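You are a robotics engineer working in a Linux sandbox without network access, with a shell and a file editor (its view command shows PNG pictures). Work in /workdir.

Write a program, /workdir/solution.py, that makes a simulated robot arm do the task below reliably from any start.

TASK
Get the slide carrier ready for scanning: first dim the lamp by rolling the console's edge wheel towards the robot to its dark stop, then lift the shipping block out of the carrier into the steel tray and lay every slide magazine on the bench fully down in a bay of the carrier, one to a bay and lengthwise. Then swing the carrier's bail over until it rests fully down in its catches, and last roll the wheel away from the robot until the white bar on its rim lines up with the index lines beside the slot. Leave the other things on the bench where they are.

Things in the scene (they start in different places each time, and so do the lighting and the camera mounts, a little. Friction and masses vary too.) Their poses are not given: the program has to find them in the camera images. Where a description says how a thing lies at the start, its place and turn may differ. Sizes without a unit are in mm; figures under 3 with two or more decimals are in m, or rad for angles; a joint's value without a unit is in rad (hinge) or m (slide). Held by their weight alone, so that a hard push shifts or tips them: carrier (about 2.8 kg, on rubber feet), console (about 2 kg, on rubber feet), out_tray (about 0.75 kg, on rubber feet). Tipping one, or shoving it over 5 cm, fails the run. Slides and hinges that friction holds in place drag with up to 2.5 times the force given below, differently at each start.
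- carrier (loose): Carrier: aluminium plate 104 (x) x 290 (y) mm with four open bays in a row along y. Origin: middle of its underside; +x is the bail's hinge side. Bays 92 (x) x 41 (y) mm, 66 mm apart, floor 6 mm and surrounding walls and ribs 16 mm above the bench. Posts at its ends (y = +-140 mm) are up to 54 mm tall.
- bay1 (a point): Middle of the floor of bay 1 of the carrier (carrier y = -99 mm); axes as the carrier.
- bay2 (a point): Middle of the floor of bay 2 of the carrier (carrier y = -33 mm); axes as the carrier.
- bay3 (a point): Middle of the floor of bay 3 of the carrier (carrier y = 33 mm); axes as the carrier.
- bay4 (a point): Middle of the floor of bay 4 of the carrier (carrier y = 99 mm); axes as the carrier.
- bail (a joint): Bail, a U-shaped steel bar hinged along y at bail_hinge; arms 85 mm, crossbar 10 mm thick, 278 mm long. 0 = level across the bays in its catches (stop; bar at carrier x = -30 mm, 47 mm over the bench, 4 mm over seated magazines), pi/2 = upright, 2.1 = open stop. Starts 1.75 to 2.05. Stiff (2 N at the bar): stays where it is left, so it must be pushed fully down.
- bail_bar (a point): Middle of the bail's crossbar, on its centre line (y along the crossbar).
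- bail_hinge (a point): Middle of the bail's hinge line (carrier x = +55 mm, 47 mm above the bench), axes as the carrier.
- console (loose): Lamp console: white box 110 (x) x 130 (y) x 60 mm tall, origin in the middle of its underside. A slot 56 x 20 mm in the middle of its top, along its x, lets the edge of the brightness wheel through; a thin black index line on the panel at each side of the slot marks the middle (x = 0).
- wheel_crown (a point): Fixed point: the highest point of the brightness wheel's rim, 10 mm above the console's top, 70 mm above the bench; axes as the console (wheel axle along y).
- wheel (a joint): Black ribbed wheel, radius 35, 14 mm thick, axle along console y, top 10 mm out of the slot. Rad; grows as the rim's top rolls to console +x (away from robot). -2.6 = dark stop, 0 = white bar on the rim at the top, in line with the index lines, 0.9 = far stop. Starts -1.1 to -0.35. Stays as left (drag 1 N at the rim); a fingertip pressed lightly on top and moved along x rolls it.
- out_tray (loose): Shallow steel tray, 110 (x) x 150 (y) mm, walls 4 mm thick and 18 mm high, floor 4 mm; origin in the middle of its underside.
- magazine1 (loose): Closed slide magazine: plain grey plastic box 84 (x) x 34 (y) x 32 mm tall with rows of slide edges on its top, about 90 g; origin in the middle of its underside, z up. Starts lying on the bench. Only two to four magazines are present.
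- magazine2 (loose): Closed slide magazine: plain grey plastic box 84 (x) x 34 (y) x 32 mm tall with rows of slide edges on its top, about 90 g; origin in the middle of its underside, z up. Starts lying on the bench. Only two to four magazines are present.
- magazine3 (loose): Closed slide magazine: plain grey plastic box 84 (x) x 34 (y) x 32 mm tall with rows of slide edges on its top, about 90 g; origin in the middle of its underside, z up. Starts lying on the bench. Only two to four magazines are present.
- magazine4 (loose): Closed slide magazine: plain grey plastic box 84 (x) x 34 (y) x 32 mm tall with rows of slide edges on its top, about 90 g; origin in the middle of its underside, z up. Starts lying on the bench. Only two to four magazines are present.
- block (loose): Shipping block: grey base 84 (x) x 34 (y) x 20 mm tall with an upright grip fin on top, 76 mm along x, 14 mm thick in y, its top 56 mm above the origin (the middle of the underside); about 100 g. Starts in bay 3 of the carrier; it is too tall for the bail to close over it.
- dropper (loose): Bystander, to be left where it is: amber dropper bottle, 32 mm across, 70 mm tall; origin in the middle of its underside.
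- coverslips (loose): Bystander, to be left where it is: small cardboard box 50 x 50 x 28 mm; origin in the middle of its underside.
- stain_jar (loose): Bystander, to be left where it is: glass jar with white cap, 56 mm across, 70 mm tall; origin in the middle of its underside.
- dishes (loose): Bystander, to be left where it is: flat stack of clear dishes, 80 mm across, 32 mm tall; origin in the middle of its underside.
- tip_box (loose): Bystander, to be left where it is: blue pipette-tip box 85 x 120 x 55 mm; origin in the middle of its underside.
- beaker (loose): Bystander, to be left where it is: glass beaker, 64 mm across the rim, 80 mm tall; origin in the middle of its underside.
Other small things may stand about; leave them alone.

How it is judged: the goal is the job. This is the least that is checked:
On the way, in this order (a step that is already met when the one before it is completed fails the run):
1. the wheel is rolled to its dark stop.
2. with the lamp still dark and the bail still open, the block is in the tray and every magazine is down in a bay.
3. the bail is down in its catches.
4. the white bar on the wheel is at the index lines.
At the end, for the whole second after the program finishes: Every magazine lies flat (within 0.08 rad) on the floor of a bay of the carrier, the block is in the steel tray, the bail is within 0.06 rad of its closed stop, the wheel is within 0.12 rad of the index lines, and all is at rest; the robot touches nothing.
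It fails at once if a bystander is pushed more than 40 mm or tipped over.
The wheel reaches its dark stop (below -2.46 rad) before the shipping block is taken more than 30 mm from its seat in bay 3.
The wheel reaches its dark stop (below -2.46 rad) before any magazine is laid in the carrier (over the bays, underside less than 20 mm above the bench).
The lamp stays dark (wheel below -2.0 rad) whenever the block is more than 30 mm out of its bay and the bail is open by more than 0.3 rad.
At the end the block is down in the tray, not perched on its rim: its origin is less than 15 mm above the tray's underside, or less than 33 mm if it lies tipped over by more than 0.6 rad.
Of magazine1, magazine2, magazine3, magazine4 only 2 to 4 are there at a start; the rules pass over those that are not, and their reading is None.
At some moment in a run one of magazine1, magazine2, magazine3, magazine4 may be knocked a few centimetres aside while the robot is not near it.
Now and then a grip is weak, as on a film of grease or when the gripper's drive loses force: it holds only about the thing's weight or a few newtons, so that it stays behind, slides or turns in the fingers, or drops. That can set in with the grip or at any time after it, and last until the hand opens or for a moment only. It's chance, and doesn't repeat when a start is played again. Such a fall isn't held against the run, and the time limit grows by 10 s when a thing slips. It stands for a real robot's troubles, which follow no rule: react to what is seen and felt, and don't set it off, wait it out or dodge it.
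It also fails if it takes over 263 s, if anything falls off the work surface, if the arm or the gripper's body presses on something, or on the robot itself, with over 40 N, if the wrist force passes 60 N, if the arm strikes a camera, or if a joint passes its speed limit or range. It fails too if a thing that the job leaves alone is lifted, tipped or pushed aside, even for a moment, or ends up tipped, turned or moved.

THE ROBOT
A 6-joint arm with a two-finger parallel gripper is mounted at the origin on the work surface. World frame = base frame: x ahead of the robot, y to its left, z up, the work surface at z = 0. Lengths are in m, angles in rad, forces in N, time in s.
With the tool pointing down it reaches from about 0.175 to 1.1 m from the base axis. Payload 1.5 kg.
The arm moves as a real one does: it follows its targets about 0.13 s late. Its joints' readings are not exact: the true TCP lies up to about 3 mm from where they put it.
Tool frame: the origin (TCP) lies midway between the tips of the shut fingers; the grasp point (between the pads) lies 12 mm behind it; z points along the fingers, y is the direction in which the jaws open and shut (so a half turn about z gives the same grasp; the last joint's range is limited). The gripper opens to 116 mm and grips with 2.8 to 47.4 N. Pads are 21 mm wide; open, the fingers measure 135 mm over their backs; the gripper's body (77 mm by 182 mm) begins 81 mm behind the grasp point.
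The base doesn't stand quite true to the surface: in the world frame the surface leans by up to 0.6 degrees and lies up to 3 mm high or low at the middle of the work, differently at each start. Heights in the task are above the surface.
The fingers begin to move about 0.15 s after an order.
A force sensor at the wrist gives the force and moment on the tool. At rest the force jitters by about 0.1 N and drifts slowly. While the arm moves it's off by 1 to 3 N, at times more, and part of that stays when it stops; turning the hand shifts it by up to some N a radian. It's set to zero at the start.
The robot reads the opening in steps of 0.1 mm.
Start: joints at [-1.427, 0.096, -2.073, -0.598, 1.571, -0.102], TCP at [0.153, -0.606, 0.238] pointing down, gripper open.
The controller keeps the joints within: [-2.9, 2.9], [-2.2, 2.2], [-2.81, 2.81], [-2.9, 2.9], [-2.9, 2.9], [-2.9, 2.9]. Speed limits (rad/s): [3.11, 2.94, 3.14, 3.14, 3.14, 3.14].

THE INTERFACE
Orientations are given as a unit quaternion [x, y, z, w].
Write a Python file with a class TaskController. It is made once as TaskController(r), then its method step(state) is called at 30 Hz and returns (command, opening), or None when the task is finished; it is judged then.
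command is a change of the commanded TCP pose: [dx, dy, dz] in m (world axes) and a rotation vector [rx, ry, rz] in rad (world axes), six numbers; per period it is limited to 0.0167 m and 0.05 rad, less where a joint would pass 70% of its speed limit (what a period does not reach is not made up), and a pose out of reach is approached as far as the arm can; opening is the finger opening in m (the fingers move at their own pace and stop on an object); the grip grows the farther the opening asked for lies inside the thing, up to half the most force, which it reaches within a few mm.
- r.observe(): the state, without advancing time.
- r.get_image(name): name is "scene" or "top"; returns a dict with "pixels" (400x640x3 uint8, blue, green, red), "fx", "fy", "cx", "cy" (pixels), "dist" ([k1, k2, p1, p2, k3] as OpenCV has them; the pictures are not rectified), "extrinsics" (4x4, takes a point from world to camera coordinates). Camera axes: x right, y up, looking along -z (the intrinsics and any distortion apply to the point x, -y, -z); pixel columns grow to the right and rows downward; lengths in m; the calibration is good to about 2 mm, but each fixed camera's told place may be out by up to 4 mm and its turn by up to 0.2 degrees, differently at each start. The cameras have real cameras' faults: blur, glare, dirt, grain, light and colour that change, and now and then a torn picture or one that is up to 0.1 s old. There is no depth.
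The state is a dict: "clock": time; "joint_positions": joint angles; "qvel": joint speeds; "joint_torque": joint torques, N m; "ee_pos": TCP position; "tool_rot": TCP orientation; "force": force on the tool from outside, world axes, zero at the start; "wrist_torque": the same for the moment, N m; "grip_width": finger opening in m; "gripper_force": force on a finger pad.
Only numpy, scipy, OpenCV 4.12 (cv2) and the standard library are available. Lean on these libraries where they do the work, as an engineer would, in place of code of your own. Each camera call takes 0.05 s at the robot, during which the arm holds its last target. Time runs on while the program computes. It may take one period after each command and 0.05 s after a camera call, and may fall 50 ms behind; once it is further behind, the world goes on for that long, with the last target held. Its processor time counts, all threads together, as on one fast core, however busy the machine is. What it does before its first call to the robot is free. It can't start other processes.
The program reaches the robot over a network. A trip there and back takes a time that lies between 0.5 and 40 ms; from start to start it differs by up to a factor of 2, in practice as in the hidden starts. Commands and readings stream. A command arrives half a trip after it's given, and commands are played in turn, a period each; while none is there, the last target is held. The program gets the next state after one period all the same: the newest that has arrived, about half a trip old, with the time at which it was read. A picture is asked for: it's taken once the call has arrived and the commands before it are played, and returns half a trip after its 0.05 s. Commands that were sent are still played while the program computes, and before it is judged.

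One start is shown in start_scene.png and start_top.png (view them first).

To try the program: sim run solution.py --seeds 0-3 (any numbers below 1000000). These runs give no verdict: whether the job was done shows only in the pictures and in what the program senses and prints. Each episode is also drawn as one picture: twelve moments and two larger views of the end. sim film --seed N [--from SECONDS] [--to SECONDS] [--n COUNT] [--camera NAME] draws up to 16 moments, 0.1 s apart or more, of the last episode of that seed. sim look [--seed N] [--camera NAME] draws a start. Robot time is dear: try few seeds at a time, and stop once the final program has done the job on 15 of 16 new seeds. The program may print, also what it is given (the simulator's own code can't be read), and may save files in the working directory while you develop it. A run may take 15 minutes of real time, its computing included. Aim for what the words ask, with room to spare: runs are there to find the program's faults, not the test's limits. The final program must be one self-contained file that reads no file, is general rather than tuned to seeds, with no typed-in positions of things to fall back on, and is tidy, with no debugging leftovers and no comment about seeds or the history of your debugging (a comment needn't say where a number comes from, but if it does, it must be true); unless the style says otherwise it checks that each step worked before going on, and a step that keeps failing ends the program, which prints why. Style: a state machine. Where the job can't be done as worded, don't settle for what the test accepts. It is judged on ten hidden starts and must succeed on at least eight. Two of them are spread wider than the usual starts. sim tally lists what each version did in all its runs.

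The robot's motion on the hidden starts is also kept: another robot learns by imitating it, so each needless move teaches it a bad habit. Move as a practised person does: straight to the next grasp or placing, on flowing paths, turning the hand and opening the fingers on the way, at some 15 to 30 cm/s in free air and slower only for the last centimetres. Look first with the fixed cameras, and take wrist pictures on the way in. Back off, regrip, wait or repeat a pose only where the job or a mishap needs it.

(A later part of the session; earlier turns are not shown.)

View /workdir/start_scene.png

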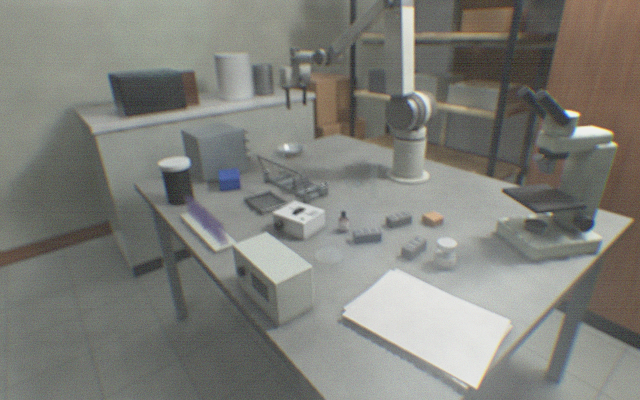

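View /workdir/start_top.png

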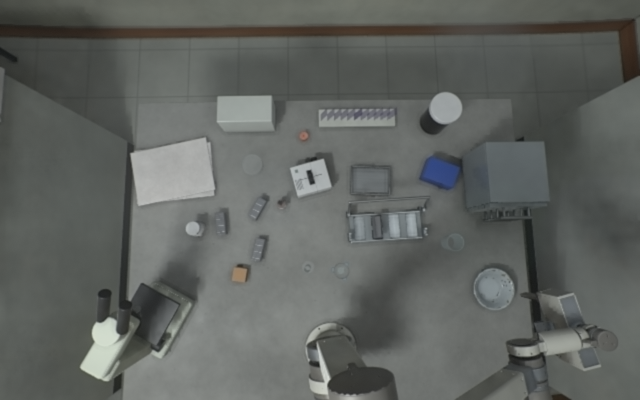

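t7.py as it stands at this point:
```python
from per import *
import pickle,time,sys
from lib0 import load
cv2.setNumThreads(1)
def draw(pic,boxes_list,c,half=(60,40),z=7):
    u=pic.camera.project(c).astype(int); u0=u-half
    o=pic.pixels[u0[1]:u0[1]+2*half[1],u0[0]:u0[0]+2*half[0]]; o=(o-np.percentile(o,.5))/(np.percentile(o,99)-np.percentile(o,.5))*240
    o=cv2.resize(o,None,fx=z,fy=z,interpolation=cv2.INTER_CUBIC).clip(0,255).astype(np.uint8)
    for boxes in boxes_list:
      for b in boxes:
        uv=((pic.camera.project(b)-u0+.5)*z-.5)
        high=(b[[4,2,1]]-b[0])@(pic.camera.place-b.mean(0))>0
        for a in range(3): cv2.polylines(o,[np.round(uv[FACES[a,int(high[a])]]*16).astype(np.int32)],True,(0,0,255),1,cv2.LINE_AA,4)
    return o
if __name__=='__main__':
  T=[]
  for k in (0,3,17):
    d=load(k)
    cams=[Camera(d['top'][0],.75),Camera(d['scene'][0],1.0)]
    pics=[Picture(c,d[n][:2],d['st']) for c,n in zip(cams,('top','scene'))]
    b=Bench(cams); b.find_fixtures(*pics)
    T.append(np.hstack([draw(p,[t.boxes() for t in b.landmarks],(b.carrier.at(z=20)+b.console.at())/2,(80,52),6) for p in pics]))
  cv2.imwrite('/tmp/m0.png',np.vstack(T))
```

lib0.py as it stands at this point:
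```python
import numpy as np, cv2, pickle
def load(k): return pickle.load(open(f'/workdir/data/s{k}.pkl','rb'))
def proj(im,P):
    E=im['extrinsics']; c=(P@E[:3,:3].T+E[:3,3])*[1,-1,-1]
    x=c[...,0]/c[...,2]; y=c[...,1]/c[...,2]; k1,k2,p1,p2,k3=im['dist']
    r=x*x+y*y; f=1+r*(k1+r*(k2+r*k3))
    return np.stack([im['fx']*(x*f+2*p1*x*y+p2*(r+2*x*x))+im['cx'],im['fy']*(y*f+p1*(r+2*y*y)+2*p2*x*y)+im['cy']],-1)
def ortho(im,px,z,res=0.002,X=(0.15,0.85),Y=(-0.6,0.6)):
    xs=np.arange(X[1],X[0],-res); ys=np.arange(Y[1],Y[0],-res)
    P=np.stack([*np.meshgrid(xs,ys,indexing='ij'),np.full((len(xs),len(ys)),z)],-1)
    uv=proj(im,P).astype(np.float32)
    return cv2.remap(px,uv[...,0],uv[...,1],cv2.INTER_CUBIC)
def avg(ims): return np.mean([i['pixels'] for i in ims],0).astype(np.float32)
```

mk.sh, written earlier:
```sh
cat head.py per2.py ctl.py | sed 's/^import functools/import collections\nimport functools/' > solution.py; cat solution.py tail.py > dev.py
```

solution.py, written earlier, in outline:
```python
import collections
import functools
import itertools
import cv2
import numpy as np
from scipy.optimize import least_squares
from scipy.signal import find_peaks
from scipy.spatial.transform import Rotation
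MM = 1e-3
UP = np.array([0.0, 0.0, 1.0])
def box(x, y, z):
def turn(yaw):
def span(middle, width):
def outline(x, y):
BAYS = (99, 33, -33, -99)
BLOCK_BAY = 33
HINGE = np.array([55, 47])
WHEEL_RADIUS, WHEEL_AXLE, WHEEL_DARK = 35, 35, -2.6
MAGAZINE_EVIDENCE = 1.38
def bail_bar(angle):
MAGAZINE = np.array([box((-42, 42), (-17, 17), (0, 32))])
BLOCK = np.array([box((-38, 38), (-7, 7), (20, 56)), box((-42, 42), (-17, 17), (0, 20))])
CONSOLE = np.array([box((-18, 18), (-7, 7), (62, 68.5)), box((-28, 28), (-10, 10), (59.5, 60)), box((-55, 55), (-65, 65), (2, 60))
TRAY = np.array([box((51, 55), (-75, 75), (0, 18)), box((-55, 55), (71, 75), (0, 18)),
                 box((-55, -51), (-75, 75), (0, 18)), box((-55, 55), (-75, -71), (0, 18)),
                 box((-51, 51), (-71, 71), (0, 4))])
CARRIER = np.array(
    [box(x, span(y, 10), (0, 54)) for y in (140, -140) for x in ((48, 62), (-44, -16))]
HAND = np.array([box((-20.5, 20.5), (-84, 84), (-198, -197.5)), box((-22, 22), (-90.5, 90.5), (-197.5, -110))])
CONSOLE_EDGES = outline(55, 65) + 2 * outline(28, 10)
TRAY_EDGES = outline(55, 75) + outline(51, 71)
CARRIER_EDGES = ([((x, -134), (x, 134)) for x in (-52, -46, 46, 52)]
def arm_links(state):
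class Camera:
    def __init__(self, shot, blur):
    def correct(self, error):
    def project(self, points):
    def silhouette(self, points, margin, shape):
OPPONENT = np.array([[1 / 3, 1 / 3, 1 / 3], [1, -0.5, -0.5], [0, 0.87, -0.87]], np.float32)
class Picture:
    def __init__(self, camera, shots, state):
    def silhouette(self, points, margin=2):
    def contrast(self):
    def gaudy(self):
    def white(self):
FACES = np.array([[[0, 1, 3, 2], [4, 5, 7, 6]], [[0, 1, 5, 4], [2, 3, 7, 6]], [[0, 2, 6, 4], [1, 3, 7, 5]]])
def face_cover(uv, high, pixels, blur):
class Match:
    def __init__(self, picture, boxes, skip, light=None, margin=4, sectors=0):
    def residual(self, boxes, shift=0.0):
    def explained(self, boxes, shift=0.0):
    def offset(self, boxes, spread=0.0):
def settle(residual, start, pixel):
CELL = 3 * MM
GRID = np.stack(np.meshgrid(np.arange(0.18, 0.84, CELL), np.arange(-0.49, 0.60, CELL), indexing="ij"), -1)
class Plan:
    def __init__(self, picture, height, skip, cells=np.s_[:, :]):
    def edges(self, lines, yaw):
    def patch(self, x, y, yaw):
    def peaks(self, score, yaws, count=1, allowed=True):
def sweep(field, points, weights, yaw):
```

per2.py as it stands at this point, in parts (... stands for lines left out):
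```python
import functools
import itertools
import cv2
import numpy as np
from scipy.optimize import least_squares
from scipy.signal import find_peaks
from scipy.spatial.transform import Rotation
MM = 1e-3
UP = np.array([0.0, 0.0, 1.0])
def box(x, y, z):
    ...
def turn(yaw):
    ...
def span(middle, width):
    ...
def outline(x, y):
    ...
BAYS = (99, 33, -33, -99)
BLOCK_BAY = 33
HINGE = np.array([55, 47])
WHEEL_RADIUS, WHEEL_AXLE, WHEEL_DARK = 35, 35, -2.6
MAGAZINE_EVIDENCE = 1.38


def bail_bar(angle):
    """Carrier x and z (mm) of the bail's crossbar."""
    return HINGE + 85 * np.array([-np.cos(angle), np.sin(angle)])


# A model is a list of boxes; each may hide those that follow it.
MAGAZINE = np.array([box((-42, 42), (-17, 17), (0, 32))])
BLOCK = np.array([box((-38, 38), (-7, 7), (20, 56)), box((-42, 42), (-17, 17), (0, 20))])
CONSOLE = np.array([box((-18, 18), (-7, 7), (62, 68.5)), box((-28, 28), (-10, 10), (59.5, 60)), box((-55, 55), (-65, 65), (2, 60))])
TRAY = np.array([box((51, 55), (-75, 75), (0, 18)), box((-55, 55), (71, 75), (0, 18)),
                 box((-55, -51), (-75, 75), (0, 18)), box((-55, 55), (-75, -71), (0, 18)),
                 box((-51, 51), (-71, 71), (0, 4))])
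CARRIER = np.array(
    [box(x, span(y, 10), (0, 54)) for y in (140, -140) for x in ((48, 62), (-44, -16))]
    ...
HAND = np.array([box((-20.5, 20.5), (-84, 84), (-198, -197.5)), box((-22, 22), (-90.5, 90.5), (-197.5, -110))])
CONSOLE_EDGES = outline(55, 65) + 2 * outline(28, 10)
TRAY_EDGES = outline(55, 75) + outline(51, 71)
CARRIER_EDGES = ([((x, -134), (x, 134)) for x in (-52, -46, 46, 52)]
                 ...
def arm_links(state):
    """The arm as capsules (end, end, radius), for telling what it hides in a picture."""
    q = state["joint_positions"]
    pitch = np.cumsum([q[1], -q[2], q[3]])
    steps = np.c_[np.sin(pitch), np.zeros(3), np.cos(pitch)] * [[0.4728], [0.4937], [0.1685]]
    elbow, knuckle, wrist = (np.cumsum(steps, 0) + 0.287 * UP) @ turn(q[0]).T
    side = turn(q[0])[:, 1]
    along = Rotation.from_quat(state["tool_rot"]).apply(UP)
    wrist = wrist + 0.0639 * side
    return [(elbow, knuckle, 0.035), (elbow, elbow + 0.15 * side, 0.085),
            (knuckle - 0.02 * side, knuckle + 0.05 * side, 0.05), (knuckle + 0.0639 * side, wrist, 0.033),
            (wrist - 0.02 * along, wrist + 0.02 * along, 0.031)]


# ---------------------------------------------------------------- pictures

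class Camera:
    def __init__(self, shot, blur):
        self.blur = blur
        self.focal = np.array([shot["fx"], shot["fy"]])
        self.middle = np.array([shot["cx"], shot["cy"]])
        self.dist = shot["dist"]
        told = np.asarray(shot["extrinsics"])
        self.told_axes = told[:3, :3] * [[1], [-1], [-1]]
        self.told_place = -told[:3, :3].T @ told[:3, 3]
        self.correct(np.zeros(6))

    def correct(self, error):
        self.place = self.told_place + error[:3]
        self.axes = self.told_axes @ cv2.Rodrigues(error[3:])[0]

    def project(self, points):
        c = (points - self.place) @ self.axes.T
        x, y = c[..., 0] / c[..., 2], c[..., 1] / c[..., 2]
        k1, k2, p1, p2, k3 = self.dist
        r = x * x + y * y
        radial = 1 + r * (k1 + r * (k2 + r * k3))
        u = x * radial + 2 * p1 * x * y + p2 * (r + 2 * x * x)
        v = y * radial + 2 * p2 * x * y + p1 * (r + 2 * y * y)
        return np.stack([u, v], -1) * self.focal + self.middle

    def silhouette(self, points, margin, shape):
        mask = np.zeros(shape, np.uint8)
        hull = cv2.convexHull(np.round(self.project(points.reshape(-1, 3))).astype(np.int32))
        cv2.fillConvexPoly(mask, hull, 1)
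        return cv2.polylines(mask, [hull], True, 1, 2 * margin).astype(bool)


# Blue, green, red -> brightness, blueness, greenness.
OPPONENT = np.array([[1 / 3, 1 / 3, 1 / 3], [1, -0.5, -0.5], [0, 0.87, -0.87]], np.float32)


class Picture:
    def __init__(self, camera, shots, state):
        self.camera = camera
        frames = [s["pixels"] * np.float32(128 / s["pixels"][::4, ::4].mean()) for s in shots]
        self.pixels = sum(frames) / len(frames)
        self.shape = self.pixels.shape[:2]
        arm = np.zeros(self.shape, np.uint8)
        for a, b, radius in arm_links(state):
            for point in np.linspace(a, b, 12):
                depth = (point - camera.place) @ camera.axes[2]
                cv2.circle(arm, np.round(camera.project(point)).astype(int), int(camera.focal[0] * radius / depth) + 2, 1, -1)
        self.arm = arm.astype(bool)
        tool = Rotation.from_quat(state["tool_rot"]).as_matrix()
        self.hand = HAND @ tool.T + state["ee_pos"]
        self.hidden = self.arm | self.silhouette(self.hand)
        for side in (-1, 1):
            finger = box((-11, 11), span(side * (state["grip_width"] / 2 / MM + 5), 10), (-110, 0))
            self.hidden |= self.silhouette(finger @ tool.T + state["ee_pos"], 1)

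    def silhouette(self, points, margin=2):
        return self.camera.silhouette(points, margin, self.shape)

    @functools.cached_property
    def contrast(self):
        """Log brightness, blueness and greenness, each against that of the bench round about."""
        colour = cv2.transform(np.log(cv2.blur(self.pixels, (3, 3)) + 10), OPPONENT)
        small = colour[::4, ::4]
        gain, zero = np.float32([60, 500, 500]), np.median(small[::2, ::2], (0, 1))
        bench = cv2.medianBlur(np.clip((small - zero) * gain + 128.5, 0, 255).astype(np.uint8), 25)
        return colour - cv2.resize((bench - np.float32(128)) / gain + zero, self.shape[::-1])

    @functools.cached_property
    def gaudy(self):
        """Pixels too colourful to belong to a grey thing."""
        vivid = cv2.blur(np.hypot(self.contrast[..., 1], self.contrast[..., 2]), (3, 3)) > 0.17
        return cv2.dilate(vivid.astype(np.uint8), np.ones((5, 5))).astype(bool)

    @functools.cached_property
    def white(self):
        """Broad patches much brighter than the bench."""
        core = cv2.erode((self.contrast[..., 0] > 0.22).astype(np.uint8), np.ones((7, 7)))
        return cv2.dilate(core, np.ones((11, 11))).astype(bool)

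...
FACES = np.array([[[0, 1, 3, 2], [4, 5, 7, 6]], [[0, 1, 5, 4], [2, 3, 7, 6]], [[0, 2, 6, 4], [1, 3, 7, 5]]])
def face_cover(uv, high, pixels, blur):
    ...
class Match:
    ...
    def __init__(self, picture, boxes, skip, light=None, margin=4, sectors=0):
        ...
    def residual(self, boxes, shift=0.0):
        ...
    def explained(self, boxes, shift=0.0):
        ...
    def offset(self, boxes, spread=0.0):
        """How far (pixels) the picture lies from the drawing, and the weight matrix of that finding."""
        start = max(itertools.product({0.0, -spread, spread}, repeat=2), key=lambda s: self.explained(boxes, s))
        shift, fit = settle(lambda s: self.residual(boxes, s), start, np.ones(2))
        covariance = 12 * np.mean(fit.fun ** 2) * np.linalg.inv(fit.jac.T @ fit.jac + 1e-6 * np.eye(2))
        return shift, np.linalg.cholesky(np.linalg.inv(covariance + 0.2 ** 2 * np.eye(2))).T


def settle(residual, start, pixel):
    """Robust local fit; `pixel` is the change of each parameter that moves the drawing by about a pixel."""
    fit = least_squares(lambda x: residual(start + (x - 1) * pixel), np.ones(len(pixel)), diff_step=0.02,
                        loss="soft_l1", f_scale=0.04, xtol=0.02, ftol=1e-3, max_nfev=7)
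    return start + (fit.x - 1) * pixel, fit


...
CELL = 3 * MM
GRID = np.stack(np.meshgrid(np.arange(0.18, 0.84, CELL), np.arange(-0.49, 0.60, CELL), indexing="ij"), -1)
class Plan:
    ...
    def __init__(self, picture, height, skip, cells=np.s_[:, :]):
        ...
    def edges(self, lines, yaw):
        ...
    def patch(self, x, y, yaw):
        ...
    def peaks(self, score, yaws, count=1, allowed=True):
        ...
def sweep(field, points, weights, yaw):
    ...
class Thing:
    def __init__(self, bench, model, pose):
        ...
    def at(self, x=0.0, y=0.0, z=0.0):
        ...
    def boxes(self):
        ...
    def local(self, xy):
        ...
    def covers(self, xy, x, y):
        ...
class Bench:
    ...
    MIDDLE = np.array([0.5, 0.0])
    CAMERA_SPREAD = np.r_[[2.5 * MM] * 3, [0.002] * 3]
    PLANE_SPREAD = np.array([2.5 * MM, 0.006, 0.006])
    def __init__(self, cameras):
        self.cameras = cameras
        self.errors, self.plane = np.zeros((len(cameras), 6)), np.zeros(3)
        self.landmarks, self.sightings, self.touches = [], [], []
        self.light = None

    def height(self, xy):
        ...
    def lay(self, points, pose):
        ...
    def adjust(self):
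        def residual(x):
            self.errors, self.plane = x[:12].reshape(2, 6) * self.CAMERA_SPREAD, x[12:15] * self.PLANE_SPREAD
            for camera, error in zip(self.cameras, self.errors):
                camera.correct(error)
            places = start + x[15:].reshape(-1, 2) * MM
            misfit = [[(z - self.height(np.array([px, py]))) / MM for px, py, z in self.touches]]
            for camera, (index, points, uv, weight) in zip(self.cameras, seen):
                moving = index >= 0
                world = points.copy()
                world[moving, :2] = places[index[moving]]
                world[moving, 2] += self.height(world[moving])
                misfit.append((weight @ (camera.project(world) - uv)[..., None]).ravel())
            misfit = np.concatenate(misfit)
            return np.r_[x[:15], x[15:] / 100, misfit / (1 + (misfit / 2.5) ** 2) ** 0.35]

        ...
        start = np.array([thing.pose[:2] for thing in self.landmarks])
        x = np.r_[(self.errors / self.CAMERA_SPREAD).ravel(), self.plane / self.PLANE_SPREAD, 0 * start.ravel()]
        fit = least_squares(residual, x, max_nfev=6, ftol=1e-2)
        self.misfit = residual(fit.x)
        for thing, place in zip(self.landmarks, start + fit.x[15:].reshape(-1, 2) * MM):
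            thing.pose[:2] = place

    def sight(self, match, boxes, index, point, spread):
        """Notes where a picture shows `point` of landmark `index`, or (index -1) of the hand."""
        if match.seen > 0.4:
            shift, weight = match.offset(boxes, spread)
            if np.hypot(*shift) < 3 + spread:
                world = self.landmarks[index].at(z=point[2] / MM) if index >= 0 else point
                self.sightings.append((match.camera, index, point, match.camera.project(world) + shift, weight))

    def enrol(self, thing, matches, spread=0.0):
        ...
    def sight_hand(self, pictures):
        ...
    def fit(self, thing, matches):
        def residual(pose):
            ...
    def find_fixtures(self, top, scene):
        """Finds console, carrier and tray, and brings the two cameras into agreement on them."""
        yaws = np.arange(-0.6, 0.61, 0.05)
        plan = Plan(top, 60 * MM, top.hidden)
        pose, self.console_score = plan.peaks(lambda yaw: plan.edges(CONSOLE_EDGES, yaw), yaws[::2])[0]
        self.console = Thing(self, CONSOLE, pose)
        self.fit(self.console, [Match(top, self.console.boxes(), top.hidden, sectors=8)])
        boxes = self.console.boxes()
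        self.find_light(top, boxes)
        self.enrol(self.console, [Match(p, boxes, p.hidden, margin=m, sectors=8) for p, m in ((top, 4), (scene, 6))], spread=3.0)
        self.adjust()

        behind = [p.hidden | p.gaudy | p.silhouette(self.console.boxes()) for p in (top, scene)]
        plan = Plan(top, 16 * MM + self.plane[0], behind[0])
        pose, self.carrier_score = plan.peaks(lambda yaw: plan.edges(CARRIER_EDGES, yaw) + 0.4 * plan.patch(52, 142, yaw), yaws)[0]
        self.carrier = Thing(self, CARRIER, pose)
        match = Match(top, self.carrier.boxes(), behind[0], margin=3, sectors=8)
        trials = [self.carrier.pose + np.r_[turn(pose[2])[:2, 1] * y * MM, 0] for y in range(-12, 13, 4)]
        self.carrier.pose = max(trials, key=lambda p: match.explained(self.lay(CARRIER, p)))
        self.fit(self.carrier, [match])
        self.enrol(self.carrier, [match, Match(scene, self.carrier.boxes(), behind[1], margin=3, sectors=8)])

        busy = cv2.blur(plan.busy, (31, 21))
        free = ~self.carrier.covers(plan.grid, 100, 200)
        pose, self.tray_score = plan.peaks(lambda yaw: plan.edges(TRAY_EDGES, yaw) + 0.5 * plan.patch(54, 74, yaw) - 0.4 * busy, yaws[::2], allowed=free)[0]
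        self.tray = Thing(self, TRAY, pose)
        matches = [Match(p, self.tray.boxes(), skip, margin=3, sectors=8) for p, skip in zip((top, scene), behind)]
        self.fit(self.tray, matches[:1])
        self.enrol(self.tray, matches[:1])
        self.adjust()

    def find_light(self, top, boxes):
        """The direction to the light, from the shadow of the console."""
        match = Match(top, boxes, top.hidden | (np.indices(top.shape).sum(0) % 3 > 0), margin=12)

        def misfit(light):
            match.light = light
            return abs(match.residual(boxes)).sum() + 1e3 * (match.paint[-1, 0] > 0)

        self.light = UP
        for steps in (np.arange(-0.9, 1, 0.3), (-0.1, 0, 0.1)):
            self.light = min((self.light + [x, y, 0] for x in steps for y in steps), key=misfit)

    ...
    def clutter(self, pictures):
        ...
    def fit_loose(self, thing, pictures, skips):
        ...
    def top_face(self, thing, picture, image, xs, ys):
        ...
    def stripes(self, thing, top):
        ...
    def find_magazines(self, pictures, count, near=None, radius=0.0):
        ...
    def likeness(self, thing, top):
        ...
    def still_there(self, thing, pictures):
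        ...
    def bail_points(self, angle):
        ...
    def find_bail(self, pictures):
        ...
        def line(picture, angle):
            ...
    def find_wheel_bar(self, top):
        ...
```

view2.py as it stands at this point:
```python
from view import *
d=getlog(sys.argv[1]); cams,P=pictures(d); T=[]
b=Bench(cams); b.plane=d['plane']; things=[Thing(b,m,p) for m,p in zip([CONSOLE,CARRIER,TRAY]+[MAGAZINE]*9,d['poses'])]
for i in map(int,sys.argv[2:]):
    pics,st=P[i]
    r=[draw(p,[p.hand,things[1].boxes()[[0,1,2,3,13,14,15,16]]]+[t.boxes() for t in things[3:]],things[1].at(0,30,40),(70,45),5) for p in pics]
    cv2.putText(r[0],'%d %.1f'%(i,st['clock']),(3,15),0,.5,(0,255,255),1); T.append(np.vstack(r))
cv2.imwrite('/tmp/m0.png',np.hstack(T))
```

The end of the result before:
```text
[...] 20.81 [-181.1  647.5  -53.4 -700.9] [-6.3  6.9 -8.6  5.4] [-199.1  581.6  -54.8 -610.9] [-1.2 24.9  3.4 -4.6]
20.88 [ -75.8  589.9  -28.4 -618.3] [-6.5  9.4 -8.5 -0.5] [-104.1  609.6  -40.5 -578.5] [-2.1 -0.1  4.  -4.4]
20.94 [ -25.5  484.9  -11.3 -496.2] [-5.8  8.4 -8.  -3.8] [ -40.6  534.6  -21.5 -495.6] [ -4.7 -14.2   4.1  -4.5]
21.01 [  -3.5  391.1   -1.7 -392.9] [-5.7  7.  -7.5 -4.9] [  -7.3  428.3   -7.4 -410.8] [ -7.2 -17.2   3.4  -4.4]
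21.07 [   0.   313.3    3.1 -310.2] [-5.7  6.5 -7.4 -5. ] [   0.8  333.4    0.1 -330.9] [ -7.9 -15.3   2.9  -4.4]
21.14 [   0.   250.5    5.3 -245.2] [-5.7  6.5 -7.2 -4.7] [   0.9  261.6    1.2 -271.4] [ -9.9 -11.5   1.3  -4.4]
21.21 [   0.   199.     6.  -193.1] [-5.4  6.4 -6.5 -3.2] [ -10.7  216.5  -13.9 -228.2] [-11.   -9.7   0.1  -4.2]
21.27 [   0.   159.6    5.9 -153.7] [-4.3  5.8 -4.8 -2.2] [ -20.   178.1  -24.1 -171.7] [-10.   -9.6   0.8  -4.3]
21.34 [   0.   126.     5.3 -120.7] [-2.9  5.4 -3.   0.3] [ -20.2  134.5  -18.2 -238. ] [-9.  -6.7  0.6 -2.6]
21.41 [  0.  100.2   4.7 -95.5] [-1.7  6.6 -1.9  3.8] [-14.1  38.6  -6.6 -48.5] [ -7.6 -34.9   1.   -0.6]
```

```bash
cd /workdir; python3 - <<'E'
s=open('per2.py').read()
a=s.index("        match = Match(top, self.carrier.boxes(), behind[0], margin=3"); b=s.index("        busy = cv2.blur")
s=s[:a]+'''        self.place_carrier((top, scene), behind)

'''+s[b:]
s=s.replace('''    def find_light(self''','''    def place_carrier(self, pictures, skips):
        """The bays repeat, so the search can be off along the carrier: slide the whole model along before the fit."""
        carrier = self.carrier
        self.bail_angle = self.find_bail(pictures)
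        model = np.vstack([bail_boxes(self.bail_angle), CARRIER])
        trials = [carrier.pose + np.r_[turn(carrier.pose[2])[:2, 1] * y * MM, 0] for y in range(-48, 49, 6)]
        reach = np.vstack([self.lay(model, trials[i]) for i in (0, -1)])
        matches = [Match(p, reach, skip | chequer(p.shape, 2), margin=2, sectors=4) for p, skip in zip(pictures, skips)]
        self.dbg = np.array([[m.explained(self.lay(model, pose)) for m in matches if m.seen] for pose in trials])
        carrier.pose = trials[self.dbg.sum(1).argmax()]
        matches = [Match(p, carrier.boxes(), skip, margin=3, sectors=8) for p, skip in zip(pictures, skips)]
        self.fit(carrier, matches[:1])
        self.enrol(carrier, matches)
        self.bail_angle = self.find_bail(pictures)

    def find_light(self''')
s=s.replace("top.hidden | (np.indices(top.shape).sum(0) % 3 > 0)","top.hidden | chequer(top.shape, 3)")
s=s.replace('''def settle(''','''@functools.cache
def chequer(shape, n):
    """A mask that leaves one pixel in n, to speed up coarse comparisons."""
    return np.indices(shape).sum(0) % n > 0


def settle(''')
s=s.replace('''# A model is a list''','''def bail_boxes(angle):
    parts = [box((-90, -80), (-143, 143), (-5, 5))] + [box((-80, 0), span(y, 7), (-4, 4)) for y in (139, -139)]
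    return np.array(parts) @ Rotation.from_euler("y", angle).as_matrix().T + np.array([HINGE[0], 0, HINGE[1]]) * MM


# A model is a list''')
s=s.replace("        self.light = None\n\n","        self.light = self.bail_angle = None\n\n")
s=s.replace('''            misfit = [[(z - self.height(np.array([px, py]))) / MM for px, py, z in self.touches]]''','''            misfit = [[(z - factors @ self.plane) / (0.7 * MM) for factors, z in self.touches]]''')
s=s.replace('''    def sight(self''','''    def note_touch(self, point, other=None):
        """`point` lies on the bench; or it lies as far above the bench as `other` does."""
        factors, z = np.r_[1, point[:2] - self.MIDDLE], point[2]
        if other is not None:
            factors, z = factors - np.r_[1, other[:2] - self.MIDDLE], z - other[2]
        self.touches.append((factors, z))

    def sight(self''')
open('per2.py','w').write(s)
E
sh mk.sh; cat > t12.py <<'E'
from solution import *
from t7 import draw
from lib0 import load
from multiprocessing import Pool
import time
np.set_printoptions(precision=2,suppress=True,linewidth=220)
def one(k):
    d=load(k); t0=time.process_time()
    cams=[Camera(d['top'][0],.75),Camera(d['scene'][0],1.0)]
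    pics=[Picture(c,d[n][:2],d['st']) for c,n in zip(cams,('top','scene'))]
    b=Bench(cams); b.find_fixtures(*pics); t1=time.process_time()
    S=b.dbg.sum(1); i=S.argmax(); far=abs(np.arange(len(S))-i)>2
    o=np.hstack([draw(p,[b.carrier.boxes()[[0,1,2,3,4]],b.lay(bail_boxes(b.bail_angle),b.carrier.pose)[1:]],b.carrier.at(15,0,45),(52,34),3) for p in pics]); cv2.putText(o,f'{k}',(3,15),0,.5,(0,255,255),1)
    return k,i-8,b.dbg.argmax(0)-8,S[i]-S[far].max(),S[i],b.bail_angle,t1-t0,o
with Pool(4) as p: Q=p.map(one,range(56))
Q.sort(key=lambda q:q[3])
for q in Q[:21]+[q for q in Q if abs(q[1])>1]: print(q[:3],np.array(q[3:7]))
cv2.imwrite('/tmp/m0.png',np.vstack([np.hstack([q[7] for q in Q[i:i+3]]) for i in range(0,21,3)]))
E
export OMP_NUM_THREADS=1 OPENBLAS_NUM_THREADS=1; python3 t12.py
```

View /tmp/m0.png

```text
(1, np.int64(0), array([ 0, -1])) [0.08 1.14 1.75 0.65]
(48, np.int64(1), array([1, 1])) [0.11 0.89 1.81 0.66]
(44, np.int64(0), array([ 0, -1])) [0.12 0.95 1.87 0.66]
(25, np.int64(-1), array([ 0, -1])) [0.12 1.33 1.85 0.69]
(38, np.int64(0), array([ 1, -1])) [0.12 1.33 1.87 0.65]
(36, np.int64(0), array([ 0, -1])) [0.12 1.29 1.87 0.62]
(2, np.int64(0), array([-2,  0])) [0.13 1.24 1.85 0.64]
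(4, np.int64(0), array([ 0, -2])) [0.14 1.61 1.91 0.68]
(34, np.int64(-1), array([-1, -1])) [0.14 1.36 1.99 0.66]
(22, np.int64(0), array([0, 0])) [0.14 1.42 1.75 0.65]
(0, np.int64(0), array([ 0, -1])) [0.14 1.29 1.87 0.65]
(45, np.int64(-1), array([-2,  0])) [0.14 1.03 1.75 0.68]
(42, np.int64(0), array([0, 1])) [0.14 1.4  1.97 0.64]
(49, np.int64(0), array([ 0, -1])) [0.15 1.23 1.73 0.6 ]
(7, np.int64(0), array([ 0, -1])) [0.15 1.35 1.77 0.71]
(39, np.int64(0), array([0, 1])) [0.15 1.46 1.83 0.61]
(17, np.int64(-1), array([-1,  0])) [0.15 1.45 1.93 0.68]
(54, np.int64(0), array([0, 0])) [0.15 1.3  1.73 0.63]
(37, np.int64(-1), array([-2,  0])) [0.15 1.52 1.85 0.62]
(11, np.int64(-6), array([-6, -6])) [0.15 1.53 2.01 0.65]
(9, np.int64(-1), array([-1, -2])) [0.15 1.2  1.93 0.66]
(11, np.int64(-6), array([-6, -6])) [0.15 1.53 2.01 0.65]
```

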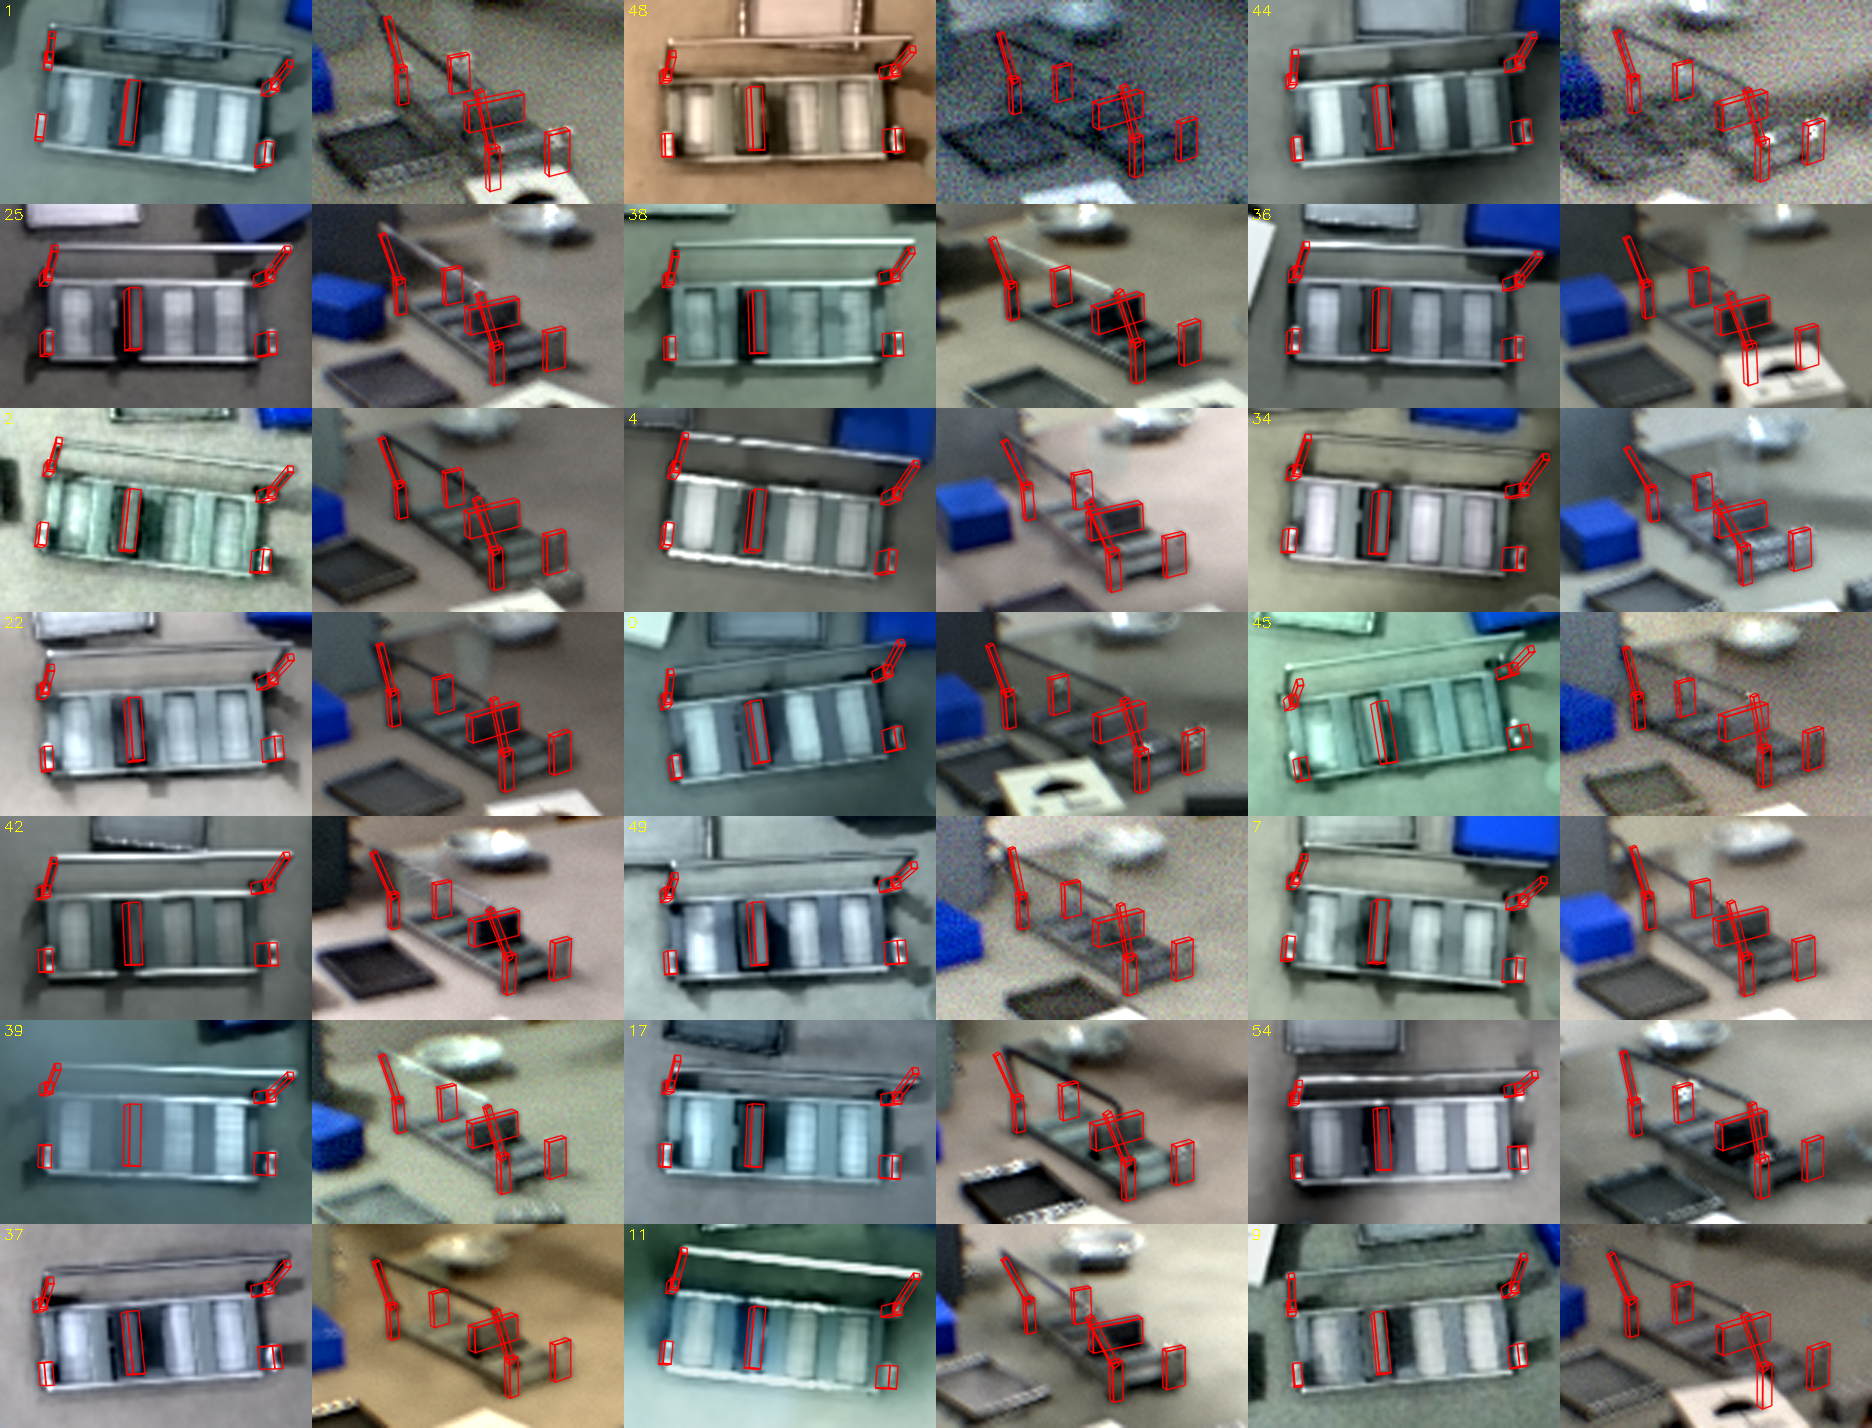

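```bash
cd /workdir; cat > t13.py <<'E'
from solution import *
from t7 import draw
from lib0 import load
from multiprocessing import Pool
import sys
def one(k):
    d=load(k)
    cams=[Camera(d['top'][0],.75),Camera(d['scene'][0],1.0)]
    pics=[Picture(c,d[n][:2],d['st']) for c,n in zip(cams,('top','scene'))]
    b=Bench(cams); b.find_fixtures(*pics)
    X,Y=np.meshgrid(np.arange(70,-70,-.4),np.arange(180,-180,-.4),indexing='ij')
    uv=cams[0].project(b.lay(np.dstack([X,Y,0*X+16])*MM,b.carrier.pose)).astype(np.float32)
    o=cv2.remap(pics[0].pixels,uv,None,cv2.INTER_CUBIC); o=((o-np.percentile(o,.5))/(np.percentile(o,99.5)-np.percentile(o,.5))*255).clip(0,255).astype(np.uint8)
    for y in [s+bb for bb in BAYS for s in(-20.5,20.5)]+[134,-134]:
        c=int((180-y)/.4); o[140:165,c]=(0,0,255)
    for x in(49,-49): o[int((70-x)/.4),100:800:6]=(0,0,255)
    cv2.putText(o,f'{k}',(3,15),0,.5,(0,255,255),1); return o
with Pool(4) as p: Q=p.map(one,list(map(int,sys.argv[1:])))
cv2.imwrite('/tmp/m0.png',np.vstack([np.hstack(Q[i:i+2]) for i in range(0,len(Q),2)]))
E
export OMP_NUM_THREADS=1 OPENBLAS_NUM_THREADS=1; python3 t13.py 45 2 21 22 49 37 17 0 3 27
```

View /tmp/m0.png

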